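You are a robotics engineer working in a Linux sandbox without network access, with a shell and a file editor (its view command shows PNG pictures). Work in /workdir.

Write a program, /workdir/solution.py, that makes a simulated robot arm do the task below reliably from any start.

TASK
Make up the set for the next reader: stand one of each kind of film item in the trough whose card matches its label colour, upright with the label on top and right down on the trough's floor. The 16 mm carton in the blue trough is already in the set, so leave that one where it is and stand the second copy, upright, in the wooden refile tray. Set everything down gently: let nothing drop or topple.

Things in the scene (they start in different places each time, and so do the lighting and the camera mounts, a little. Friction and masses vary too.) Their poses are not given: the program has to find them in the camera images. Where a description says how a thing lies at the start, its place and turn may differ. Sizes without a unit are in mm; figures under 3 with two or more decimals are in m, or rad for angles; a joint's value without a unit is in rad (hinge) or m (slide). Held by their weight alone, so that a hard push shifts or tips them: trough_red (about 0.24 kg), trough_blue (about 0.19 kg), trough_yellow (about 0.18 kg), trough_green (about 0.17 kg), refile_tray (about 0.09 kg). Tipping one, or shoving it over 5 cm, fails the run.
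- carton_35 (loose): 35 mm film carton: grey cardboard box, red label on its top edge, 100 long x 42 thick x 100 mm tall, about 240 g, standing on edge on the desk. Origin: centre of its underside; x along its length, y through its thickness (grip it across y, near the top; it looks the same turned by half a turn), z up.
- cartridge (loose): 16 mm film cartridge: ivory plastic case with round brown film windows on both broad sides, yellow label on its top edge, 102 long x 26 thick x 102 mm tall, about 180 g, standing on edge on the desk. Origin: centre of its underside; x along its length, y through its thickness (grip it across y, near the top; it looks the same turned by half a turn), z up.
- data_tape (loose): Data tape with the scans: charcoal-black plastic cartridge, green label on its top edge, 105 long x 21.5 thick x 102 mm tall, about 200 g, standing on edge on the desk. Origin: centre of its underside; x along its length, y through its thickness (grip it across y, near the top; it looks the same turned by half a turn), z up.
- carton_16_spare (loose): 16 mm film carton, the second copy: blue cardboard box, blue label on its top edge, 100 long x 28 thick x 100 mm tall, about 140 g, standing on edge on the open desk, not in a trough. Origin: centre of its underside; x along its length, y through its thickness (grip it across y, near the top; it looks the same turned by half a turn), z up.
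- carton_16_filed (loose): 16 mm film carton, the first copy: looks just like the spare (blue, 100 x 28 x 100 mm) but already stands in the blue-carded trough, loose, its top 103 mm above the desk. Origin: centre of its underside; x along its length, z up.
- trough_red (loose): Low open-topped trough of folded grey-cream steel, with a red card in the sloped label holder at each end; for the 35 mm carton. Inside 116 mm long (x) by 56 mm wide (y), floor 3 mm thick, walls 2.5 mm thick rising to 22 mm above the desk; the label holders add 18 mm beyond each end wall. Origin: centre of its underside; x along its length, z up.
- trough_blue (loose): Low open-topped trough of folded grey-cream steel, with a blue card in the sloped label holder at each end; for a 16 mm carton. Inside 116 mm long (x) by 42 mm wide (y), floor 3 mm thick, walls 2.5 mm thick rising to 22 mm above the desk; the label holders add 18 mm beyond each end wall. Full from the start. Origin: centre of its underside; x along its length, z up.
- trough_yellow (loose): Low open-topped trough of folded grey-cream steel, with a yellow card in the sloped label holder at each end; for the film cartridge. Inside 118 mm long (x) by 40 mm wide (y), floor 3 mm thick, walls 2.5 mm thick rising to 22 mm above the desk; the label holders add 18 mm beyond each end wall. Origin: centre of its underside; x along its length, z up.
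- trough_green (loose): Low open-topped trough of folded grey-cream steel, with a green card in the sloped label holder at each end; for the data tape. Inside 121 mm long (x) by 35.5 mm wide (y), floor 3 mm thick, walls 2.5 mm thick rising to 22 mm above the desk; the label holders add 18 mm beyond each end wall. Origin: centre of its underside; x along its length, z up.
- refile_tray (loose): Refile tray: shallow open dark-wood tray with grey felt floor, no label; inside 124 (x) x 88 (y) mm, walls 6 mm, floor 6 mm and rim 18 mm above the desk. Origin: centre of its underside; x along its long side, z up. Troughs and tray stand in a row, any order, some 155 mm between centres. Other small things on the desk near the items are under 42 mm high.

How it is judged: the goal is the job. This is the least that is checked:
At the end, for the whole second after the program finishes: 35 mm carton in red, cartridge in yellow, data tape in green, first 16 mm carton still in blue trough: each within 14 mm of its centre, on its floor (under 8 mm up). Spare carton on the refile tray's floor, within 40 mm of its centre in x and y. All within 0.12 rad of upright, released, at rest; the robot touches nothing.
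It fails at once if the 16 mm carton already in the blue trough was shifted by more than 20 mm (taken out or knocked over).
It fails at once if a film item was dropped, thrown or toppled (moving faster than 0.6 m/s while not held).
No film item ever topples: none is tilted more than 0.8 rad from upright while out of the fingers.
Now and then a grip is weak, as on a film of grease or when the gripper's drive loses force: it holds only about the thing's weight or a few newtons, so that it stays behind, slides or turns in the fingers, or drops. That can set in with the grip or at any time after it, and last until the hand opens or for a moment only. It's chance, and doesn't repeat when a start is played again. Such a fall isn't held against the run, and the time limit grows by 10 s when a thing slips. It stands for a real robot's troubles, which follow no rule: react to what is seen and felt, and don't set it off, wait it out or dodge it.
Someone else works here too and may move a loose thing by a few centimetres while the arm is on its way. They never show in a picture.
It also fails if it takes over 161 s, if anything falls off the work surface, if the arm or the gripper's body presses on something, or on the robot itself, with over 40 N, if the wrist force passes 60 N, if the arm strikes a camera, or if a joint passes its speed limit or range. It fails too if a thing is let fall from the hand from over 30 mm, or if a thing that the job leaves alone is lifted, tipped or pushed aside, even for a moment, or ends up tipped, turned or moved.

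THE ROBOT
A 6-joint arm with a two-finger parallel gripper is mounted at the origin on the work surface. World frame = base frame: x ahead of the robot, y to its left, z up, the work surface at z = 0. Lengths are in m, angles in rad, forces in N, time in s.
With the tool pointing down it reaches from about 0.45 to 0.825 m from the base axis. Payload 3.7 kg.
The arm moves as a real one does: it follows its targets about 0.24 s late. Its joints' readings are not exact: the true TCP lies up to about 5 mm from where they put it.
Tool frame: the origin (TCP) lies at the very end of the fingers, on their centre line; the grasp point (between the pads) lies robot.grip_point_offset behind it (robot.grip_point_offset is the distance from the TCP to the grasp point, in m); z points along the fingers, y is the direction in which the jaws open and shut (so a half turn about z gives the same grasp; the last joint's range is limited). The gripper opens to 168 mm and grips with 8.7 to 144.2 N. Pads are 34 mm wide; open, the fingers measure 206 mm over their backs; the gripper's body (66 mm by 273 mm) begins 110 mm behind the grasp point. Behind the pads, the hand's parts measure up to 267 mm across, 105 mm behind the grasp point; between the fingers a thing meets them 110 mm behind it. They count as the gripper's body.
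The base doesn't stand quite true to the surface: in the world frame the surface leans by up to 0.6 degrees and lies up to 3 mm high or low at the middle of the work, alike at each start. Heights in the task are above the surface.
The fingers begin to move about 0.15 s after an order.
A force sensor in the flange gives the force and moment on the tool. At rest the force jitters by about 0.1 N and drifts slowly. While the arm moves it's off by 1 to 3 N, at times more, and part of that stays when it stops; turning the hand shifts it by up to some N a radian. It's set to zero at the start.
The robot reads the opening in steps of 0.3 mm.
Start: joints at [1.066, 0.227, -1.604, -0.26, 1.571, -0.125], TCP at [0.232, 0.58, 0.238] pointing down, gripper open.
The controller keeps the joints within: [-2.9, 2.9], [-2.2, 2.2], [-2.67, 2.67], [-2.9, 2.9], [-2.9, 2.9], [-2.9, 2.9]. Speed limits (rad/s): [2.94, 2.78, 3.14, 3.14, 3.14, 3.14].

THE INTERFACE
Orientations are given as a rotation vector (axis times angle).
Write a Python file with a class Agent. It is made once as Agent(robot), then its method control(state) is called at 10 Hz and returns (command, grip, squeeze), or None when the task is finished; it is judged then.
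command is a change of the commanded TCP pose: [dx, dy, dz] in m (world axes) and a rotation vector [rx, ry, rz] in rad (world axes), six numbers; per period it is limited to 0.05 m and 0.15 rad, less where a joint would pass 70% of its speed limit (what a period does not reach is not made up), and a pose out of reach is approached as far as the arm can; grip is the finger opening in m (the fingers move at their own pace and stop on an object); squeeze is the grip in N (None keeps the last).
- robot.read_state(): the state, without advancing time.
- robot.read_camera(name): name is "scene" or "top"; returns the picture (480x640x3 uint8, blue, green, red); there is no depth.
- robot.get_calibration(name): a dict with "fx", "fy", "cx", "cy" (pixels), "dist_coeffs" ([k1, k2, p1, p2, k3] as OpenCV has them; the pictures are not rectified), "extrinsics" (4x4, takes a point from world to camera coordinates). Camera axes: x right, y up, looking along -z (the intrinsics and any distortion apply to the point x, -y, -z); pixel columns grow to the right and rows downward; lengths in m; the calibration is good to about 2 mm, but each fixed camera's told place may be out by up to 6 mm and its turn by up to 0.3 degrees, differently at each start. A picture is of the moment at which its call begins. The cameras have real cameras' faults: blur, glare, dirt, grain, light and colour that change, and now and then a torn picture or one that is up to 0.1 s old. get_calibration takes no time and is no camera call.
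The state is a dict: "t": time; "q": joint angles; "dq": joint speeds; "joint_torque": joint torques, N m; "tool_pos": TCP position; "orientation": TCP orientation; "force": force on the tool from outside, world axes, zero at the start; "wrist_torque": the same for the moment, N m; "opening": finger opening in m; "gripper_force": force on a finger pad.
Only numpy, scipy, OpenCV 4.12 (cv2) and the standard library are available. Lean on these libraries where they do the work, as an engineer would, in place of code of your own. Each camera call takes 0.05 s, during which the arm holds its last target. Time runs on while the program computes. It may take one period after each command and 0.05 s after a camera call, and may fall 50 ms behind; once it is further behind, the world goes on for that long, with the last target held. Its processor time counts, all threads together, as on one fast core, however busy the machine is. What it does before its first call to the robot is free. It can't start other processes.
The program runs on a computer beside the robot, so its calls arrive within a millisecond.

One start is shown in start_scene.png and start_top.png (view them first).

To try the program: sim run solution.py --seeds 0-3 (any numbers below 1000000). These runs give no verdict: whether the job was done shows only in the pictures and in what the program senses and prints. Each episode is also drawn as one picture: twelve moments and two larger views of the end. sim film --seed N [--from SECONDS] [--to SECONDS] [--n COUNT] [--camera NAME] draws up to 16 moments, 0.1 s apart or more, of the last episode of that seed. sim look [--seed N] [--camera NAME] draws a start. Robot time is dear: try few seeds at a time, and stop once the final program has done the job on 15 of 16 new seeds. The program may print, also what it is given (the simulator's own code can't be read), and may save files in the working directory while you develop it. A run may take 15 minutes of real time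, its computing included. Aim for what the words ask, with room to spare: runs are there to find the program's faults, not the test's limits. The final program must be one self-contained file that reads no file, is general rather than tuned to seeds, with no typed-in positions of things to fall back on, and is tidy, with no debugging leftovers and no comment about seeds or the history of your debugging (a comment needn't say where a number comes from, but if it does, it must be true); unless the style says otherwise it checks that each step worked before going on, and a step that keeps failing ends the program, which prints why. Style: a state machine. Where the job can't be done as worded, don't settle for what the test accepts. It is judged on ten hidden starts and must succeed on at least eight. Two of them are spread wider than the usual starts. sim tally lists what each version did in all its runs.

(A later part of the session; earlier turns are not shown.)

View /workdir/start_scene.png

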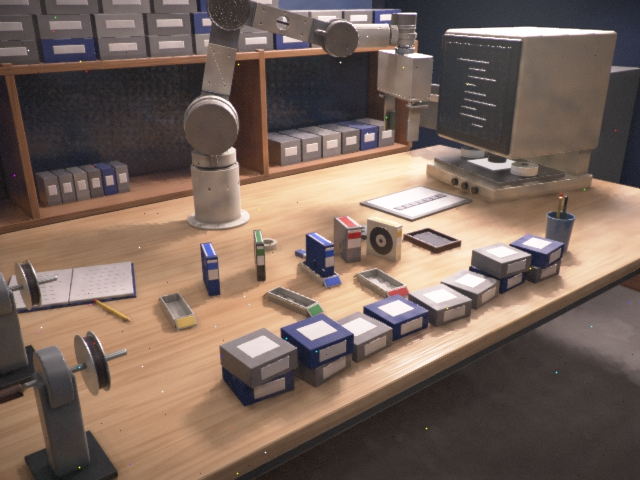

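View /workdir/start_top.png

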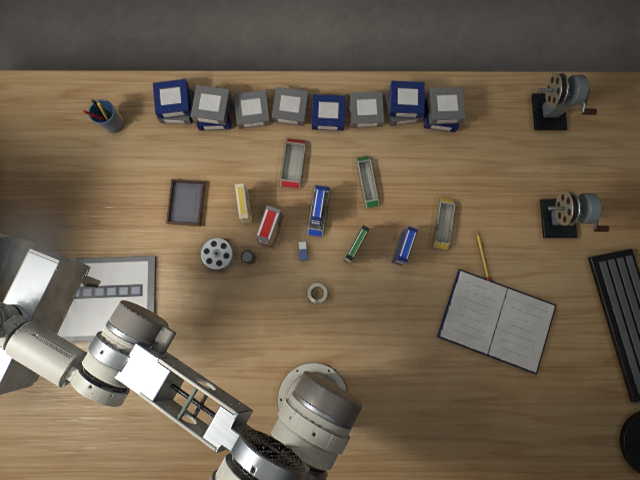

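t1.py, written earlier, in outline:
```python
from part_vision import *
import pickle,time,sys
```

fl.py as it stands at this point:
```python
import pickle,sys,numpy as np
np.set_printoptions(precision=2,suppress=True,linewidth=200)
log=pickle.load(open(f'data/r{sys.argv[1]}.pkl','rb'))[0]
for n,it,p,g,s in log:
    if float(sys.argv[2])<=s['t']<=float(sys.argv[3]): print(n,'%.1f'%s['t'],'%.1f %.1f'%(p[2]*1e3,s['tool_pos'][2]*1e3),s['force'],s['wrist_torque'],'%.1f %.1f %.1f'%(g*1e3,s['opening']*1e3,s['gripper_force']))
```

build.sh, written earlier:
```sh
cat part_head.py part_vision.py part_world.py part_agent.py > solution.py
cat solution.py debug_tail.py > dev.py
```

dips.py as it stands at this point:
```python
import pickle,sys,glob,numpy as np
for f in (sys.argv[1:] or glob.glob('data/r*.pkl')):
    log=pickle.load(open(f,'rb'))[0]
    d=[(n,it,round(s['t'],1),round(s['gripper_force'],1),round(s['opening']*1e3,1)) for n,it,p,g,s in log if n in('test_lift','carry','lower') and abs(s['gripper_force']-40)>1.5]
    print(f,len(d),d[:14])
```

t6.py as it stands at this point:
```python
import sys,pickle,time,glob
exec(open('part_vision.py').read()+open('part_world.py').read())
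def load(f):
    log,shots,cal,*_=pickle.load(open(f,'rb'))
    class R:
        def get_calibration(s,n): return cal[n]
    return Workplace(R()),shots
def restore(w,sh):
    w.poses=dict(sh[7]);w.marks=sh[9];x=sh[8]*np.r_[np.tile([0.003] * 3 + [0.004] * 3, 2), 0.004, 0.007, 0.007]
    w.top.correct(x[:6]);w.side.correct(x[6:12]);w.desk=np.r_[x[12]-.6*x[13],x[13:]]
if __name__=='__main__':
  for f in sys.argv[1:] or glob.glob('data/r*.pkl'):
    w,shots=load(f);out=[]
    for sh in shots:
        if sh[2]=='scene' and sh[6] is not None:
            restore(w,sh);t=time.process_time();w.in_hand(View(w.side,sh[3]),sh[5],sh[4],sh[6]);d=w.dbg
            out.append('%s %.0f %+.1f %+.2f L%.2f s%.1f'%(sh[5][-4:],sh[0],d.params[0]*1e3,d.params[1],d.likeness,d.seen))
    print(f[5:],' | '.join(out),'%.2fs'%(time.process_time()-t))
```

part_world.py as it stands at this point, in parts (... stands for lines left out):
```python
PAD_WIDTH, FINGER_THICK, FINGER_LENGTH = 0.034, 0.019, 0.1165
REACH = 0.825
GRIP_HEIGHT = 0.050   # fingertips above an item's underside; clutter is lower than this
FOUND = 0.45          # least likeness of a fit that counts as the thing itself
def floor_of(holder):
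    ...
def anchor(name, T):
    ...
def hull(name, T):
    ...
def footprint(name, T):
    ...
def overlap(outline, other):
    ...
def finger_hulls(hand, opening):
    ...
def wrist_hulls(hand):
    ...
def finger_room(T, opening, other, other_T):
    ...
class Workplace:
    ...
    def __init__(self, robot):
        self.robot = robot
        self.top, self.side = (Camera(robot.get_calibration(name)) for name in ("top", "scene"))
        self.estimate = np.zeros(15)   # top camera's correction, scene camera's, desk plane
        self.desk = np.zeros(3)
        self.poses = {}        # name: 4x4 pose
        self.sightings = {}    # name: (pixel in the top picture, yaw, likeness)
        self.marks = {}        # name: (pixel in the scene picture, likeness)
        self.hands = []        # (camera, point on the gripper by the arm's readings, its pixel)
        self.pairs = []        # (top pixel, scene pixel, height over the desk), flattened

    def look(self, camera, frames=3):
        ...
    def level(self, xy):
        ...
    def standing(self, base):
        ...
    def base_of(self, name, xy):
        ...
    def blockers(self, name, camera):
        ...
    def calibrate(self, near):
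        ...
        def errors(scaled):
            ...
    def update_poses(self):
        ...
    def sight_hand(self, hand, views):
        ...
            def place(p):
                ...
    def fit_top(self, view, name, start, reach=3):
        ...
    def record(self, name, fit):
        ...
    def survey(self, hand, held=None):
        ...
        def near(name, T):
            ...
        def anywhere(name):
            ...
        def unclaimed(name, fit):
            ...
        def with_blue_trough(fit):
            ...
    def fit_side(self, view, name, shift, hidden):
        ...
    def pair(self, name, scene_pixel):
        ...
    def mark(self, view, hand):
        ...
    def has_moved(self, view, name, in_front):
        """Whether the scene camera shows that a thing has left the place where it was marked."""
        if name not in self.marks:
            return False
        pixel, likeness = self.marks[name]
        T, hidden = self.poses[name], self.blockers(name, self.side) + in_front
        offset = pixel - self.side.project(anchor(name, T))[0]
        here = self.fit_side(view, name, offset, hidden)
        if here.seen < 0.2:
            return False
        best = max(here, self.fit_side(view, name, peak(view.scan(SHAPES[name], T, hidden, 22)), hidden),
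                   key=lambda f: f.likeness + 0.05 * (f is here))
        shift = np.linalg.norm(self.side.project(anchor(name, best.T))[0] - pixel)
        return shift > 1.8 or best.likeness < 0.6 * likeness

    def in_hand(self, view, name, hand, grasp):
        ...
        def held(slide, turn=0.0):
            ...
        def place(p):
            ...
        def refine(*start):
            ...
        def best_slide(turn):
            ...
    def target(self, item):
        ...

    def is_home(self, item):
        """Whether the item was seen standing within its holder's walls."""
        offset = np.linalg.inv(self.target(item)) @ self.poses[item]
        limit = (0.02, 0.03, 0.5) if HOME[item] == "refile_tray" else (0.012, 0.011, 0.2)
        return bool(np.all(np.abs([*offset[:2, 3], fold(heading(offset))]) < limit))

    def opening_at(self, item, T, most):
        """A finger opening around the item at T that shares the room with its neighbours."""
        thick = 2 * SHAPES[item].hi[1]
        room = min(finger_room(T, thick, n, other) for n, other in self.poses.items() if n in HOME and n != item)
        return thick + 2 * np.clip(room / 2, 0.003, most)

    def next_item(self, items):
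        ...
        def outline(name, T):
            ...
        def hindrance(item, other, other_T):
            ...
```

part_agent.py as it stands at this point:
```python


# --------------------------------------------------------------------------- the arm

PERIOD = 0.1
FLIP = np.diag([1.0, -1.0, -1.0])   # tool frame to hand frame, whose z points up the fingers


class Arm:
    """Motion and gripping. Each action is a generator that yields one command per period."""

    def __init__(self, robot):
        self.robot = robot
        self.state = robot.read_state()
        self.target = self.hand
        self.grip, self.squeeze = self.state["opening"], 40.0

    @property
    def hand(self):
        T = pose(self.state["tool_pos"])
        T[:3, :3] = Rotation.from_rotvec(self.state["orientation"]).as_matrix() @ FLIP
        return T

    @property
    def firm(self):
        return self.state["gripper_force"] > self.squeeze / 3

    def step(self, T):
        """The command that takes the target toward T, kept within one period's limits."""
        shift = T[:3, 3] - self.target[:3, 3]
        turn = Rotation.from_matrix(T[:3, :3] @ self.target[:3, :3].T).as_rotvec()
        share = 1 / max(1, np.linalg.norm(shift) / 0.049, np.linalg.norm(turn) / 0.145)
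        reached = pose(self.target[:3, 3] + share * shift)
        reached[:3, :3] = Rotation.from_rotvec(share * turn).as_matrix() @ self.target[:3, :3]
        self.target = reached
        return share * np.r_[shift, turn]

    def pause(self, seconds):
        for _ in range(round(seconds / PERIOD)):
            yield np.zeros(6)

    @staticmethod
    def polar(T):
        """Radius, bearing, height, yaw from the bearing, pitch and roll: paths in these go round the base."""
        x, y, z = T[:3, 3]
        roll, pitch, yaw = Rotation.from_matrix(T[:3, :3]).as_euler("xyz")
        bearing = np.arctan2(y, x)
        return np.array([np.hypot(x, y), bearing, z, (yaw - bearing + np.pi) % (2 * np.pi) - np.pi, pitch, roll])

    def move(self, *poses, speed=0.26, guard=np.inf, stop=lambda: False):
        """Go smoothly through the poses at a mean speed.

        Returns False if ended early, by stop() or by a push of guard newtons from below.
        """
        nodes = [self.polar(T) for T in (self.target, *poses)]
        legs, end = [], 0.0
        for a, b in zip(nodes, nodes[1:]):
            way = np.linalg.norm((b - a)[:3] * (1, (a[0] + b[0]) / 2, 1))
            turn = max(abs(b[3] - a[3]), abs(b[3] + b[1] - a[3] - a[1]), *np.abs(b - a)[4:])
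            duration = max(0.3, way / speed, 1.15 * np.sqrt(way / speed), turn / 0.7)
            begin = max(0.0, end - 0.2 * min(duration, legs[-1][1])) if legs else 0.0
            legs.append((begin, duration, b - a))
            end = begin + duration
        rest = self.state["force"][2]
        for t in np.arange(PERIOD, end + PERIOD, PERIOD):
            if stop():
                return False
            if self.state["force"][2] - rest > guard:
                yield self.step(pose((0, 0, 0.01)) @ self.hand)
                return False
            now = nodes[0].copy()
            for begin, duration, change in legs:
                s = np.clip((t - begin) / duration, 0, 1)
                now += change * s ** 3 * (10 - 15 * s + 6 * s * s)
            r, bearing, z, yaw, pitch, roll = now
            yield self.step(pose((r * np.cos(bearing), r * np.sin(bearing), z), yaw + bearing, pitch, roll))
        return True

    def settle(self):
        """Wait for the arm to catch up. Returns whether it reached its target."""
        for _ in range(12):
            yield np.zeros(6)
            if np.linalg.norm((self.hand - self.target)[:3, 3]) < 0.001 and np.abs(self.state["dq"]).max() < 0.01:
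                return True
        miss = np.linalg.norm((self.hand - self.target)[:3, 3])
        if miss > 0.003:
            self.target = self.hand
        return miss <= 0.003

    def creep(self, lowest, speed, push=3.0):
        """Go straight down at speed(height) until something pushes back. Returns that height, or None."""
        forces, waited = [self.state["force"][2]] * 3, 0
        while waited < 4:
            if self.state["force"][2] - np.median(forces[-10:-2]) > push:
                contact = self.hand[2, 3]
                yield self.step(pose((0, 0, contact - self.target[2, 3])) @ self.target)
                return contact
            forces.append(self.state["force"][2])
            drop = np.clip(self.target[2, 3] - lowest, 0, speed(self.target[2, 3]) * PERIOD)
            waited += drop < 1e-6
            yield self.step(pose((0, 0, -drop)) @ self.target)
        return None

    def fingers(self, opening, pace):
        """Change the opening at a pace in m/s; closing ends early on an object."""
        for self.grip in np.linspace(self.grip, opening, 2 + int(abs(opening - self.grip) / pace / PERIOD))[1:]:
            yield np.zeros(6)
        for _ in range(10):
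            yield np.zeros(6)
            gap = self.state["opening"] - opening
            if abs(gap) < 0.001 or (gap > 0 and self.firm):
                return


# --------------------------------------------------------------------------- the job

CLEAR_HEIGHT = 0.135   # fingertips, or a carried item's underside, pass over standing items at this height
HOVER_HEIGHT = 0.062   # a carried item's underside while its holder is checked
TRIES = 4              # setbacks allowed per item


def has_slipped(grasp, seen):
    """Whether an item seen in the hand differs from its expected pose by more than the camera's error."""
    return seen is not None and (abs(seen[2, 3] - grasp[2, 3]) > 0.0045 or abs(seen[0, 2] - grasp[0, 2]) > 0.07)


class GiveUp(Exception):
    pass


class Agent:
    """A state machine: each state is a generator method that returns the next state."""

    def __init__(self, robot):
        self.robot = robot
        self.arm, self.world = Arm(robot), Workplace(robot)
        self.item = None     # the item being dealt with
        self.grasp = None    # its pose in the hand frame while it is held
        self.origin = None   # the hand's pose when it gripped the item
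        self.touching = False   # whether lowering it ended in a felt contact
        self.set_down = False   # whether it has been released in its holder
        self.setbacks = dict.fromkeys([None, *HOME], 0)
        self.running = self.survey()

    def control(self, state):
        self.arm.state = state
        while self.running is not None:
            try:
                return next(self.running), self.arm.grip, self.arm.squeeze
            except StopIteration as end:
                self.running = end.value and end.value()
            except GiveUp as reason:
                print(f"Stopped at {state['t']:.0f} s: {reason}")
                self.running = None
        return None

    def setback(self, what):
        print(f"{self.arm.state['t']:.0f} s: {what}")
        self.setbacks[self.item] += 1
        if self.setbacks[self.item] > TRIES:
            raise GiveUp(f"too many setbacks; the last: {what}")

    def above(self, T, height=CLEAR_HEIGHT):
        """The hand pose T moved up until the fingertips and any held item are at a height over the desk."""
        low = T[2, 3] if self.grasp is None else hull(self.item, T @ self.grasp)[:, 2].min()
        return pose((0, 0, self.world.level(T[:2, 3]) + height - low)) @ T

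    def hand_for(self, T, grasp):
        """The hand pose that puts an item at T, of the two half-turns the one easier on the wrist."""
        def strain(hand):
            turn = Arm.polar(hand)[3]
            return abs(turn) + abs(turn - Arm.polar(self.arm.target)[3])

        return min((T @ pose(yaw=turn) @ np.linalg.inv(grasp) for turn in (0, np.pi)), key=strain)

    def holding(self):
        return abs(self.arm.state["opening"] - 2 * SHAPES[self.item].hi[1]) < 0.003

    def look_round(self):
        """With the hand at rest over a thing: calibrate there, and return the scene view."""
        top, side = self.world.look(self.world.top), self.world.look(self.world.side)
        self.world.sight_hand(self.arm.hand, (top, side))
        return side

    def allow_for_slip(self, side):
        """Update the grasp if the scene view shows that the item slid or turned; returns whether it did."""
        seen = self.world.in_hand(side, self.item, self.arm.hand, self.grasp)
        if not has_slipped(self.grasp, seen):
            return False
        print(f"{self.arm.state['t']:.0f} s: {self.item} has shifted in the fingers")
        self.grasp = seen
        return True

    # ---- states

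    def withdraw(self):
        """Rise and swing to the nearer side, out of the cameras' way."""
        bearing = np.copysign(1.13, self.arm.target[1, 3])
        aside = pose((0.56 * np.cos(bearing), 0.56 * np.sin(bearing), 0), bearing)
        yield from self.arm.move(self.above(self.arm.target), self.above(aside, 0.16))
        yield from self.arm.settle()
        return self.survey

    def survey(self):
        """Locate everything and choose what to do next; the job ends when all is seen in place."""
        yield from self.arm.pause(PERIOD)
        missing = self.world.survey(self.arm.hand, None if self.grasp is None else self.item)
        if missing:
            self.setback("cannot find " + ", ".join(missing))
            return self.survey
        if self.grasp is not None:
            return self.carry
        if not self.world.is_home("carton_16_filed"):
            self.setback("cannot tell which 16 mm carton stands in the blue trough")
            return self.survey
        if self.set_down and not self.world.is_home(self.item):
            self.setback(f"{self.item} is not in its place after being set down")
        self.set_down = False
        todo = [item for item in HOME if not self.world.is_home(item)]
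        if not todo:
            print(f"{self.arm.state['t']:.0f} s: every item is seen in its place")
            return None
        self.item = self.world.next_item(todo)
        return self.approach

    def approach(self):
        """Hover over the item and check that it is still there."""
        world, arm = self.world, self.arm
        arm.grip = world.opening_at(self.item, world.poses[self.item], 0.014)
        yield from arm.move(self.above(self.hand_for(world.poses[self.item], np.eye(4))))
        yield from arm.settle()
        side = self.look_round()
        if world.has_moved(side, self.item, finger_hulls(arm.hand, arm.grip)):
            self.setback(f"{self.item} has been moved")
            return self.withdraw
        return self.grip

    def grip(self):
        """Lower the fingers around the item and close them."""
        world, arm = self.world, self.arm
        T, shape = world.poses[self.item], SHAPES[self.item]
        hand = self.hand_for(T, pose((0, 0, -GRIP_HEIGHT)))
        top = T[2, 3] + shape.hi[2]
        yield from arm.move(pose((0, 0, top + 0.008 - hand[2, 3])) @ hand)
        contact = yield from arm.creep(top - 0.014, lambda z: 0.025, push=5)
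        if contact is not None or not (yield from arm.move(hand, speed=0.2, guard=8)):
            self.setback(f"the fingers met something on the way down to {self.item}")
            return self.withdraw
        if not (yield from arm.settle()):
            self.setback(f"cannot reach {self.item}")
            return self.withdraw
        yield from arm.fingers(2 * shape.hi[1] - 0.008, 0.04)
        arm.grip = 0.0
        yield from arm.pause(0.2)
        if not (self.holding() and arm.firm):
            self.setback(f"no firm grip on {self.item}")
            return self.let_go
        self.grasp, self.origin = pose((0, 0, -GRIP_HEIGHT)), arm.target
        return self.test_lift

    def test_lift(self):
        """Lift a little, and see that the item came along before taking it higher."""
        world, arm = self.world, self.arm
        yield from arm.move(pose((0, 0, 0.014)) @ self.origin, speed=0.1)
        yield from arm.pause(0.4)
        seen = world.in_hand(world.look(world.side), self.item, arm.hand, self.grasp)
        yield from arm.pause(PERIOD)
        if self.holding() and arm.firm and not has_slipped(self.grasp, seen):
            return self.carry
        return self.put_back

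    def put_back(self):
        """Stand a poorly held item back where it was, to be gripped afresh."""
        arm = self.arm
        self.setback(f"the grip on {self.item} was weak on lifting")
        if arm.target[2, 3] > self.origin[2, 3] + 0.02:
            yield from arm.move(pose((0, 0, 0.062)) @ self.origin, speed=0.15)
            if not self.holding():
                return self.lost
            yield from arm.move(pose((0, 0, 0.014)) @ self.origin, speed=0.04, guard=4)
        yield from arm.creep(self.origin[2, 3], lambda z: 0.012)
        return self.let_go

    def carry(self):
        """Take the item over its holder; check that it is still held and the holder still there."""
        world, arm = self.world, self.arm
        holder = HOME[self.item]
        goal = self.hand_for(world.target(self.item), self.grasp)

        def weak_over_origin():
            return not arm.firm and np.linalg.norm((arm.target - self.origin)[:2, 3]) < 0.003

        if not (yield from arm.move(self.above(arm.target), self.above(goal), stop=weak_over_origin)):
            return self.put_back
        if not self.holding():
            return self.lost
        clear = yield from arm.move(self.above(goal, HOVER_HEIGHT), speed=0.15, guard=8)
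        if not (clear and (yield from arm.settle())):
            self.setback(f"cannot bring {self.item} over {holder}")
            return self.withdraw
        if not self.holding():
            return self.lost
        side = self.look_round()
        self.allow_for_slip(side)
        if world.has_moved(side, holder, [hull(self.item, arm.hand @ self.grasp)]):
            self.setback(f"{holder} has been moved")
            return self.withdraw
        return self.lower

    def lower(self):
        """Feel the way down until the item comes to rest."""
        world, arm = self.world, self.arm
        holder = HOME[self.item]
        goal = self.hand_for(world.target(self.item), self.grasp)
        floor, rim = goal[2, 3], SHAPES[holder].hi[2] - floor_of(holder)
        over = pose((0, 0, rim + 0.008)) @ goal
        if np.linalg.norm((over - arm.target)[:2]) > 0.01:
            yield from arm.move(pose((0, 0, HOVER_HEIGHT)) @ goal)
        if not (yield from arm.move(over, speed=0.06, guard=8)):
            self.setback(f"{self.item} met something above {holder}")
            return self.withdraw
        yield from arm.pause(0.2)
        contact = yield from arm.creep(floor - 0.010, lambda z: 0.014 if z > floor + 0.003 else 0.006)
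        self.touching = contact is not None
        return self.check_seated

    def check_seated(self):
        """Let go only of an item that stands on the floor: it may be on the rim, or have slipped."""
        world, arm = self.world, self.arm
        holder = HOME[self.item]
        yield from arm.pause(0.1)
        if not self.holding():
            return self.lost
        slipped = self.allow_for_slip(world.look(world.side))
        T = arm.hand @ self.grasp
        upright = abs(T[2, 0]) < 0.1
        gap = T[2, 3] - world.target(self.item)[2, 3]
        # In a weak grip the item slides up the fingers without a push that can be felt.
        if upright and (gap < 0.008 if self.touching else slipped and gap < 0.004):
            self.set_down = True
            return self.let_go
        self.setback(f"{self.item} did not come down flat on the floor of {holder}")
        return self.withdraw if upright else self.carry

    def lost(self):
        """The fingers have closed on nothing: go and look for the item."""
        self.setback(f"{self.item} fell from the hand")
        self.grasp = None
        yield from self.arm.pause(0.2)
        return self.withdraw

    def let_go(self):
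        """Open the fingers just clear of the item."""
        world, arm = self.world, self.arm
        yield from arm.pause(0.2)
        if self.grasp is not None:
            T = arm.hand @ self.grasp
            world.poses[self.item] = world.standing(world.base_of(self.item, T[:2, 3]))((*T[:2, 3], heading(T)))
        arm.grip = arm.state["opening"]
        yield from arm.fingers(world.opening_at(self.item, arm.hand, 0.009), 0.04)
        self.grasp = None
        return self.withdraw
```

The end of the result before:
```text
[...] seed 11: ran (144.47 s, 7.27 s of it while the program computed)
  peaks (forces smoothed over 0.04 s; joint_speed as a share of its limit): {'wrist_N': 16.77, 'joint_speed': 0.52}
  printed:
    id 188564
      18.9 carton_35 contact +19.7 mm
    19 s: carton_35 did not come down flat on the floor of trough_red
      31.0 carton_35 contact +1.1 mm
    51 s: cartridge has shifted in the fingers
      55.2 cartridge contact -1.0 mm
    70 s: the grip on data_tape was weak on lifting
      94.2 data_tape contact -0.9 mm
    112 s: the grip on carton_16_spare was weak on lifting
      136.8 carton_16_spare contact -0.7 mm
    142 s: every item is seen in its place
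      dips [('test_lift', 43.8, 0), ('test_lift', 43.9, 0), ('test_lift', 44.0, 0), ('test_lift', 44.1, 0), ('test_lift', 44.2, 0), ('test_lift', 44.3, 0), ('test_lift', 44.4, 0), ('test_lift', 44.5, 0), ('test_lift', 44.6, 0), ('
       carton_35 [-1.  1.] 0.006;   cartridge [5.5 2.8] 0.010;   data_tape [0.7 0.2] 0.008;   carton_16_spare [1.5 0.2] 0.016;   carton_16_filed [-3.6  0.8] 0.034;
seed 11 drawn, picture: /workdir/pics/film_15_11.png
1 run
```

```bash
cd /workdir; cat > t8.py <<'E'
from t6 import *
r=[]
for f in glob.glob('data/r*.pkl'):
    w,shots=load(f)
    for sh in shots:
        if sh[1] in('approach','grip') and sh[2]=='top' and sh[0]>20:
            restore(w,sh)
            r+=[(*(w.marks[n][0]-w.side.project(anchor(n,w.poses[n]))[0]),n in HOME) for n in w.marks]
r=np.array(r)
for k in(0,1): print(k,np.percentile(np.abs(r[r[:,2]==k,:2]),[50,95,99,100],axis=0).round(2).tolist())
E
python3 t8.py
python3 - <<'E'
s=open('part_world.py').read()
s=s.replace("        self.hands = [] ","        self.alarms = {}       # name: where it stood when it last seemed to have moved\n        self.hands = [] ")
s=s.replace('''        if name not in self.marks:
            return False
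        pixel, likeness = self.marks[name]
        T, hidden = self.poses[name], self.blockers(name, self.side) + in_front
''','''        T, hidden = self.poses[name], self.blockers(name, self.side) + in_front
        false_alarm = name in self.alarms and np.linalg.norm(self.alarms[name] - T[:2, 3]) < 0.004
        if name not in self.marks or false_alarm:
            return False
        pixel, likeness = self.marks[name]
''')
s=s.replace('''        return shift > 1.8 or best.likeness < 0.6 * likeness
''','''        if shift < 1.8 and best.likeness > 0.6 * likeness:
            return False
        self.alarms[name] = T[:2, 3]
        return True
''')
s=s.replace('''        """Whether the item was seen standing within its holder's walls."""
''','''        """Whether the item was seen standing within its holder's walls, at the height of the floor."""
''')
s=s.replace('''        return bool(np.all(np.abs([*offset[:2, 3], fold(heading(offset))]) < limit))
''','''        row = self.side.project(anchor(item, self.poses[item]))[0, 1]
        raised = item in self.marks and row - self.marks[item][0][1] > 2.5
        return np.all(np.abs([*offset[:2, 3], fold(heading(offset))]) < limit) and not raised
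''')
s=s.replace('''    def opening_at(self''','''    def neighbours(self, item, T):
        """The other items near enough to the item at T to get in the fingers' way if moved."""
        return [n for n, other in self.poses.items()
                if n in HOME and n != item and finger_room(T, 2 * SHAPES[item].hi[1], n, other) < 0.06]

    def opening_at(self''')
open('part_world.py','w').write(s)
s=open('part_agent.py').read()
a=s.index("    def withdraw(self)");b=s.index("    def survey(self)")
s=s[:a]+'''    def withdraw(self):
        """Rise and swing to the nearer side, out of the cameras' way."""
        yield from self.stand_aside(left=self.arm.target[1, 3] > 0)
        return self.survey

    def change_side(self):
        """Swing to the other side, in case the arm hides something."""
        yield from self.stand_aside(left=self.arm.target[1, 3] < 0)
        return self.survey

'''+s[b:]
s=s.replace("    def look_round(self):",'''    def stand_aside(self, left):
        bearing = 1.17 if left else -1.27
        aside = pose((0.56 * np.cos(bearing), 0.56 * np.sin(bearing), 0), bearing)
        yield from self.arm.move(self.above(self.arm.target), self.above(aside, 0.16))
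        yield from self.arm.settle()

    def disturbed(self, side, name):
        """Whether the thing under the hand, or an item near the fingers, has been moved since the survey."""
        world, hand = self.world, self.arm.hand
        in_front = finger_hulls(hand, self.arm.state["opening"])
        if self.grasp is not None:
            in_front.append(hull(self.item, hand @ self.grasp))
        for other in (name, *world.neighbours(self.item, world.poses[name])):
            if world.has_moved(side, other, in_front):
                self.setback(f"{other} has been moved")
                return True
        return False

    def look_round(self):''')
s=s.replace('''        side = self.look_round()
        if world.has_moved(side, self.item, finger_hulls(arm.hand, arm.grip)):
            self.setback(f"{self.item} has been moved")
            return self.withdraw
        return self.grip''','''        return self.withdraw if self.disturbed(self.look_round(), self.item) else self.grip''')
s=s.replace('''        if world.has_moved(side, holder, [hull(self.item, arm.hand @ self.grasp)]):
            self.setback(f"{holder} has been moved")
            return self.withdraw
        return self.lower''','''        return self.withdraw if self.disturbed(side, holder) else self.lower''')
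s=s.replace('''            self.setback("cannot find " + ", ".join(missing))
            return self.survey''','''            self.setback("cannot see standing upright: " + ", ".join(missing))
            return self.change_side''')
s=s.replace('''        if not self.world.is_home("carton_16_filed"):
            self.setback("cannot tell which 16 mm carton stands in the blue trough")
            return self.survey''','''        filed, trough = (self.world.poses[name][:2, 3] for name in ("carton_16_filed", "trough_blue"))
        if np.linalg.norm(filed - trough) > 0.025:
            self.setback("cannot tell which 16 mm carton stands in the blue trough")
            return self.change_side''')
s=s.replace("[item for item in HOME if not self.world.is_home(item)]",'[item for item in HOME if item != "carton_16_filed" and not self.world.is_home(item)]')
s=s.replace('''        over = pose((0, 0, rim + 0.008)) @ goal
        if np.linalg.norm((over - arm.target)[:2]) > 0.01:
            yield from arm.move(pose((0, 0, HOVER_HEIGHT)) @ goal)
        if not (yield from arm.move(over, speed=0.06, guard=8)):''','''        over_rim = pose((0, 0, rim + 0.008)) @ goal
        if not (yield from arm.move(self.above(goal, HOVER_HEIGHT), over_rim, speed=0.06, guard=8)):''')
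s=s.replace("pose((0, 0, -GRIP_HEIGHT)), arm.target\n","pose((0, 0, -GRIP_HEIGHT)), arm.target\n        self.allow_for_slip(world.look(world.side))\n")
s=s.replace('has shifted in the fingers','sits differently in the fingers')
open('part_agent.py','w').write(s)
open('part_head.py','w').write('''"""Stand each film item in its trough, and the spare 16 mm carton in the refile tray.

Things are located by fitting rendered shapes to the top picture. Both cameras are calibrated
against the arm as it works, from sightings of the gripper's body. With the hand overhead only
the scene camera has a view; it watches for things that were moved and for slips in the fingers.

    survey -> approach -> grip -> test_lift -> carry -> lower -> check_seated -> let_go
       ^                                                                            |
       +--------------------------------- withdraw <--------------------------------+

A step that fails leads back to the survey, by way of put_back or lost if the grip was at fault.
An item that has fallen over is not stood up again: the program stops and says what it cannot see.
"""
''')
E
sh build.sh; sim run dev.py --seeds 54,18,47,39 | cut -c1-230
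```

```text
0 [[0.24, 0.19], [1.14, 0.81], [1.75, 1.12], [1.92, 1.42]]
1 [[0.22, 0.13], [0.66, 0.42], [0.99, 0.75], [1.87, 1.03]]
seed 54: ran (96.63 s, 6.73 s of it while the program computed)
  peaks (forces smoothed over 0.04 s; joint_speed as a share of its limit): {'wrist_N': 13.53, 'joint_speed': 0.35}; upsets: ['carton_35 was moved 30 mm at 6.3 s']
  printed:
    id 13308
      21.4 cartridge contact +0.9 mm
      44.0 data_tape contact +0.6 mm
      67.5 carton_16_spare contact +0.2 mm
      90.1 carton_35 contact -0.1 mm
    94 s: every item is seen in its place
      dips [] hands top/side 8 13
       carton_35 [ 1.  -3.3] 0.005;   cartridge [-8.9 -0.7] 0.016;   data_tape [0.1 2. ] 0.005;   carton_16_spare [-0.1  0. ] -0.002;   carton_16_filed [-1.4  0.6] -0.021;
seed 18: ran (100.56 s, 6.66 s of it while the program computed)
  peaks (forces smoothed over 0.04 s; joint_speed as a share of its limit): {'wrist_N': 9.77, 'joint_speed': 0.4}; upsets: ['carton_35 was moved 35 mm at 6.6 s']
  printed:
    id 56072
    8 s: carton_35 has been moved
      28.3 carton_35 contact +0.5 mm
      49.3 cartridge contact +0.8 mm
      73.1 data_tape contact +1.4 mm
      94.1 carton_16_spare contact +1.0 mm
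    98 s: every item is seen in its place
      dips [] hands top/side 9 15
       carton_35 [ 0.4 -1. ] -0.007;   cartridge [-1.6 -0.1] -0.019;   data_tape [-0.2  5. ] 0.025;   carton_16_spare [0.1 0.1] 0.005;   carton_16_filed [-0.2  3.4] 0.013;
seed 47: ran (100.82 s, 6.72 s of it while the program computed)
  peaks (forces smoothed over 0.04 s; joint_speed as a share of its limit): {'wrist_N': 8.92, 'joint_speed': 0.41}
  printed:
    id 291807
      18.9 cartridge contact +3.6 mm
    19 s: cartridge sits differently in the fingers
    31 s: no firm grip on carton_35
      51.3 carton_35 contact +0.4 mm
      72.5 carton_16_spare contact +1.7 mm
      94.2 data_tape contact +0.5 mm
    98 s: every item is seen in its place
      dips [('carry', 14.7, 16)] hands top/side 9 15
       carton_35 [ 0.  -0.6] 0.011;   cartridge [-1.5  0. ] 0.014;   data_tape [0.  1.2] 0.008;   carton_16_spare [0.2 0.9] 0.003;   carton_16_filed [-0.3 -1.8] 0.029;
seed 39: ran (119.73 s, 6.83 s of it while the program computed)
  peaks (forces smoothed over 0.04 s; joint_speed as a share of its limit): {'wrist_N': 10.01, 'joint_speed': 0.41}
  printed:
    id 46987
    12 s: the grip on carton_35 was weak on lifting
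    25 s: no firm grip on cartridge
      48.0 carton_35 contact +1.9 mm
      69.3 cartridge contact -0.2 mm
      91.5 data_tape contact +1.1 mm
      112.5 carton_16_spare contact +1.5 mm
    118 s: every item is seen in its place
      dips [('test_lift', 10.5, 16), ('test_lift', 10.7, 16), ('test_lift', 10.8, 16), ('test_lift', 10.9, 16), ('test_lift', 11.0, 16), ('test_lift', 11.1, 16), ('test_lift', 11.2, 16), ('test_lift', 11.3, 16), ('test_lift', 11.4
       carton_35 [-1.5  1.4] 0.002;   cartridge [-1.6  0.1] 0.001;   data_tape [0.9 0.8] -0.002;   carton_16_spare [0.7 0.5] 0.013;   carton_16_filed [-2.2  2.5] 0.030;
seed 18 drawn, picture: /workdir/pics/film_19_18.png
seed 39 drawn, picture: /workdir/pics/film_19_39.png
seed 47 drawn, picture: /workdir/pics/film_19_47.png
seed 54 drawn, picture: /workdir/pics/film_19_54.png
4 run
```

```bash
cd /workdir; cat > t9.py <<'E'
from t6 import *
from t1 import draw
ims=[]
for id,it in [('13308','cartridge'),('56072','data_tape'),('159378','data_tape')]:
    w,shots=load(f'data/r{id}.pkl');log=pickle.load(open(f'data/r{id}.pkl','rb'))[0]
    tops=[s for s in shots if s[2]=='top'];first=[s for s in tops if s[1]!='survey' and s[7]][0]
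    print(id)
    for s in tops:
        if s[7] and s[1] in('approach',): print('  %.0f'%s[0],*[(s[7][n][:2,3]*1e3).round(1).tolist()+[round(heading(s[7][n]),3)] for n in(it,HOME[it])])
    lastapp=[s for s in tops if s[1]=='approach'][-1]
    for cam,img,sh,names in(('top',shots[0][3],first,[it]),('top',shots[0][3],first,[HOME[it]]),('top',shots[-2][3],lastapp,[HOME[it],it]),('side',shots[-1][3],lastapp,[HOME[it],it])):
        restore(w,sh);c=getattr(w,cam);u=np.round(c.project(apply(sh[7][names[0]],(0,0,.04)))[0]).astype(int)-40
        o=cv2.resize(cv2.getRectSubPix(img,(80,80),(u+39.5).tolist()),None,fx=6,fy=6,interpolation=cv2.INTER_CUBIC)
        for n in names: draw(o,c,SHAPES[n],sh[7][n],6,u,(0,160,0) if n in HOME else (255,0,255))
        ims.append(o)
cv2.imwrite('z.png',np.vstack([np.hstack(ims[i:i+4]) for i in range(0,len(ims),4)]))
E
python3 t9.py; python3 fl.py 46987 9.5 13.5;python3 fl.py 46987 24.3 25.6; python3 fl.py 291807 30 31.3
```

View /workdir/z.png

```text
13308
  8 [472.3, -292.1, np.float64(-0.504)] [541.9, 40.1, np.float64(-0.153)]
  30 [532.0, 42.0, np.float64(-0.141)] [539.8, 41.6, np.float64(-0.148)]
  53 [541.6, 41.8, np.float64(-0.139)] [541.7, 41.3, np.float64(-0.155)]
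  76 [541.1, 42.1, np.float64(-0.139)] [541.6, 41.3, np.float64(-0.155)]
56072
  8 [490.4, 175.0, np.float64(-0.643)] [556.0, -304.2, np.float64(0.011)]
  14 [490.6, 172.8, np.float64(-0.642)] [555.9, -305.6, np.float64(0.003)]
  36 [489.8, 175.0, np.float64(-0.643)] [555.8, -304.6, np.float64(0.01)]
  59 [490.3, 174.0, np.float64(-0.646)] [556.2, -305.5, np.float64(0.012)]
  82 [556.2, -302.5, np.float64(0.023)] [556.5, -307.6, np.float64(-0.011)]
159378
  7 [370.0, -244.3, np.float64(0.074)] [545.1, -355.7, np.float64(0.213)]
  28 [371.5, -246.7, np.float64(0.076)] [546.5, -357.8, np.float64(0.218)]
  49 [371.7, -247.2, np.float64(0.076)] [546.7, -358.1, np.float64(0.217)]
  69 [546.7, -357.3, np.float64(0.218)] [546.4, -361.0, np.float64(0.188)]
grip 9.6 50.7 50.9 [ 0.68 -0.63  0.18] [-0.01 -0.01 -0.03] 52.0 60.8 0.0
grip 9.7 50.7 50.9 [ 0.48 -0.6   0.24] [-0.01 -0.01 -0.01] 48.4 57.2 0.0
grip 9.8 50.7 50.9 [ 0.79 -0.24  0.2 ] [-0.01 -0.01 -0.02] 44.8 53.8 0.0
grip 9.9 50.7 50.9 [ 0.38 -0.37  0.23] [-0.01 -0.01 -0.01] 41.2 50.2 0.0
grip 10.0 50.7 50.9 [ 0.58 -0.23 -0.09] [-0.01 -0.02 -0.01] 37.6 46.5 0.0
grip 10.1 50.7 50.9 [0.66 0.26 0.78] [ 0.14 -0.02 -0.02] 34.0 42.9 0.4
grip 10.2 50.7 50.9 [-0.1  -0.32  1.59] [-0.04  0.16 -0.02] 34.0 41.6 40.0
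grip 10.3 50.7 50.9 [-0.13 -0.19  1.68] [-0.04  0.16 -0.02] 0.0 41.6 40.0
grip 10.4 50.7 50.9 [ 0.44 -0.21  0.84] [ 0.06  0.01 -0.03] 0.0 42.0 16.7
test_lift 10.5 51.9 50.9 [ 0.36 -0.34  0.84] [ 0.05  0.01 -0.04] 0.0 42.0 16.1
test_lift 10.7 56.8 50.9 [ 0.72 -0.08  0.91] [ 0.05  0.01 -0.03] 0.0 42.0 16.1
test_lift 10.8 62.4 50.9 [2.01 0.08 0.81] [ 0.11 -0.3  -0.01] 0.0 42.0 16.1
test_lift 10.9 64.7 51.3 [ 0.76 -0.13 -2.39] [ 0.02 -0.06 -0.02] 0.0 42.0 16.1
test_lift 11.0 64.7 54.8 [ 0.28 -0.44 -2.72] [-0.1   0.04 -0.01] 0.0 42.0 16.1
test_lift 11.1 64.7 60.3 [ 0.37 -0.34 -1.88] [-0.1   0.03 -0.02] 0.0 42.0 16.1
test_lift 11.2 64.7 63.8 [ 0.5  -0.71 -1.28] [-0.1   0.   -0.02] 0.0 42.0 16.1
test_lift 11.3 64.7 64.5 [ 0.92 -0.29 -1.74] [ 0.02 -0.07 -0.01] 0.0 42.0 16.1
test_lift 11.4 64.7 64.5 [ 1.34 -0.05 -0.61] [ 0.1  -0.18 -0.01] 0.0 42.0 16.1
test_lift 11.5 64.7 64.5 [ 1.14 -0.22 -1.15] [ 0.05 -0.16 -0.02] 0.0 42.0 16.1
put_back 11.8 63.5 64.6 [ 0.5  -0.65 -1.9 ] [-0.01  0.02 -0.02] 0.0 42.0 16.1
put_back 11.9 62.3 64.6 [ 0.83 -0.68 -1.86] [-0.02  0.04 -0.02] 0.0 42.0 16.1
put_back 12.0 61.1 64.6 [ 0.2  -0.74 -1.89] [-0.05  0.07 -0.02] 0.0 42.0 16.1
put_back 12.1 59.9 64.7 [-0.45 -0.96  0.56] [-0.12  0.29 -0.04] 0.0 42.0 16.1
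put_back 12.2 64.1 64.1 [ 0.47 -1.19  1.61] [-0.32  0.02 -0.04] 0.0 42.0 16.1
let_go 12.3 64.1 62.7 [ 0.83 -1.18  0.98] [-0.18 -0.09 -0.05] 0.0 42.0 16.1
let_go 12.4 64.1 62.0 [ 1.28 -0.25 -0.34] [ 0.1  -0.23 -0.01] 0.0 42.0 16.1
let_go 12.5 64.1 62.3 [ 0.3  -0.63 -2.16] [ 0.02 -0.04 -0.01] 45.6 42.0 16.1
let_go 12.6 64.1 63.2 [ 0.28 -0.17 -2.  ] [ 0.03  0.01 -0.01] 49.2 42.0 16.1
let_go 12.7 64.1 63.7 [ 0.66  0.11 -0.21] [-0.01 -0.   -0.02] 52.8 44.1 0.0
let_go 12.8 64.1 63.9 [ 0.55 -0.37 -0.31] [-0.02 -0.   -0.01] 56.4 47.4 0.0
let_go 12.9 64.1 63.9 [ 0.53  0.13 -0.08] [-0.01 -0.01 -0.  ] 60.0 51.1 0.0
let_go 13.0 64.1 63.9 [0.33 0.   0.  ] [-0.02 -0.02 -0.01] 60.0 54.7 0.0
let_go 13.1 64.1 63.9 [ 0.57 -0.04 -0.17] [-0.01 -0.01 -0.01] 60.0 58.4 0.0
withdraw 13.2 66.6 63.9 [ 0.39 -0.06 -0.14] [-0.01 -0.01 -0.01] 60.0 59.9 0.0
withdraw 13.3 78.9 64.1 [ 0.76 -0.15 -0.49] [-0.02 -0.02 -0.01] 60.0 59.9 0.0
withdraw 13.4 99.5 64.6 [ 1.29 -0.34 -1.21] [-0.01 -0.02 -0.02] 60.0 59.9 0.0
withdraw 13.5 120.2 68.2 [ 0.83 -1.31 -1.68] [-0.02 -0.   -0.02] 60.0 59.9 0.0
grip 24.3 53.0 53.2 [-0.04 -0.16 -0.11] [-0.03 -0.02 -0.01] 25.2 34.0 0.0
grip 24.4 53.0 53.2 [-0.01 -0.22  0.08] [-0.03 -0.02 -0.01] 21.6 30.4 0.0
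grip 24.5 53.0 53.3 [-0.16 -0.43 -0.88] [-0.14  0.02 -0.01] 18.0 27.1 0.5
grip 24.6 53.0 53.3 [-0.08 -0.49  1.09] [-0.22  0.04 -0.01] 18.0 25.8 39.9
grip 24.7 53.0 53.3 [ 0.23 -0.39 -0.65] [-0.13 -0.03 -0.01] 0.0 25.8 16.8
grip 24.8 53.0 53.3 [ 0.21 -0.4  -0.66] [-0.14 -0.04 -0.01] 0.0 25.8 8.6
let_go 24.9 53.0 53.3 [ 0.33 -0.19 -0.75] [-0.13 -0.04 -0.01] 0.0 25.8 8.5
let_go 25.0 53.0 53.3 [ 0.44 -0.43 -0.67] [-0.13 -0.04 -0.01] 0.0 25.8 8.5
let_go 25.1 53.0 53.3 [ 0.12 -0.31 -0.62] [-0.13 -0.05 -0.02] 29.5 25.8 8.5
let_go 25.2 53.0 53.3 [-0.01 -0.69 -0.55] [-0.13 -0.05 -0.01] 33.1 25.8 8.5
let_go 25.3 53.0 53.3 [ 0.12 -0.5  -0.3 ] [-0.05  0.02 -0.01] 36.7 28.0 0.0
let_go 25.4 53.0 53.3 [ 0.25 -0.33 -0.05] [-0.04 -0.02 -0.01] 40.4 31.3 0.0
let_go 25.5 53.0 53.3 [ 0.21 -0.2   0.07] [-0.03 -0.01 -0.01] 44.0 35.0 0.0
grip 30.1 51.1 51.3 [-0.91  1.33  0.05] [0.04 0.02 0.  ] 44.8 53.8 0.0
grip 30.1 51.1 51.3 [-0.99  1.26 -0.21] [ 0.04  0.03 -0.  ] 41.2 50.2 0.0
grip 30.2 51.1 51.3 [-1.3   1.28 -0.11] [0.05 0.03 0.  ] 37.6 46.5 0.0
grip 30.4 51.1 51.3 [-0.64  0.45 -0.28] [-0.13 -0.02 -0.  ] 34.0 42.9 0.3
grip 30.4 51.1 51.3 [-0.75  1.17 -0.62] [-0.07 -0.03 -0.  ] 34.0 41.6 40.0
grip 30.6 51.1 51.3 [-1.02  1.06 -0.93] [-0.06 -0.03  0.  ] 0.0 41.6 40.0
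grip 30.6 51.1 51.3 [-0.51  0.66 -0.03] [-0.2  -0.05 -0.01] 0.0 42.0 7.8
let_go 30.8 51.1 51.3 [-0.66  0.53 -0.11] [-0.19 -0.04 -0.  ] 0.0 42.0 6.7
let_go 30.9 51.1 51.3 [-0.81  0.56 -0.16] [-0.19 -0.04 -0.01] 0.0 42.0 6.7
let_go 30.9 51.1 51.3 [-0.56  0.47 -0.31] [-0.2  -0.04  0.01] 45.6 42.0 6.7
let_go 31.1 51.1 51.3 [-0.85  0.73 -0.09] [-0.19 -0.03  0.  ] 49.2 42.0 6.7
let_go 31.1 51.1 51.3 [-0.65  1.3  -0.24] [0.05 0.01 0.  ] 52.8 44.1 0.0
let_go 31.2 51.1 51.3 [-0.76  0.99 -0.18] [0.03 0.02 0.  ] 56.4 47.4 0.0
```

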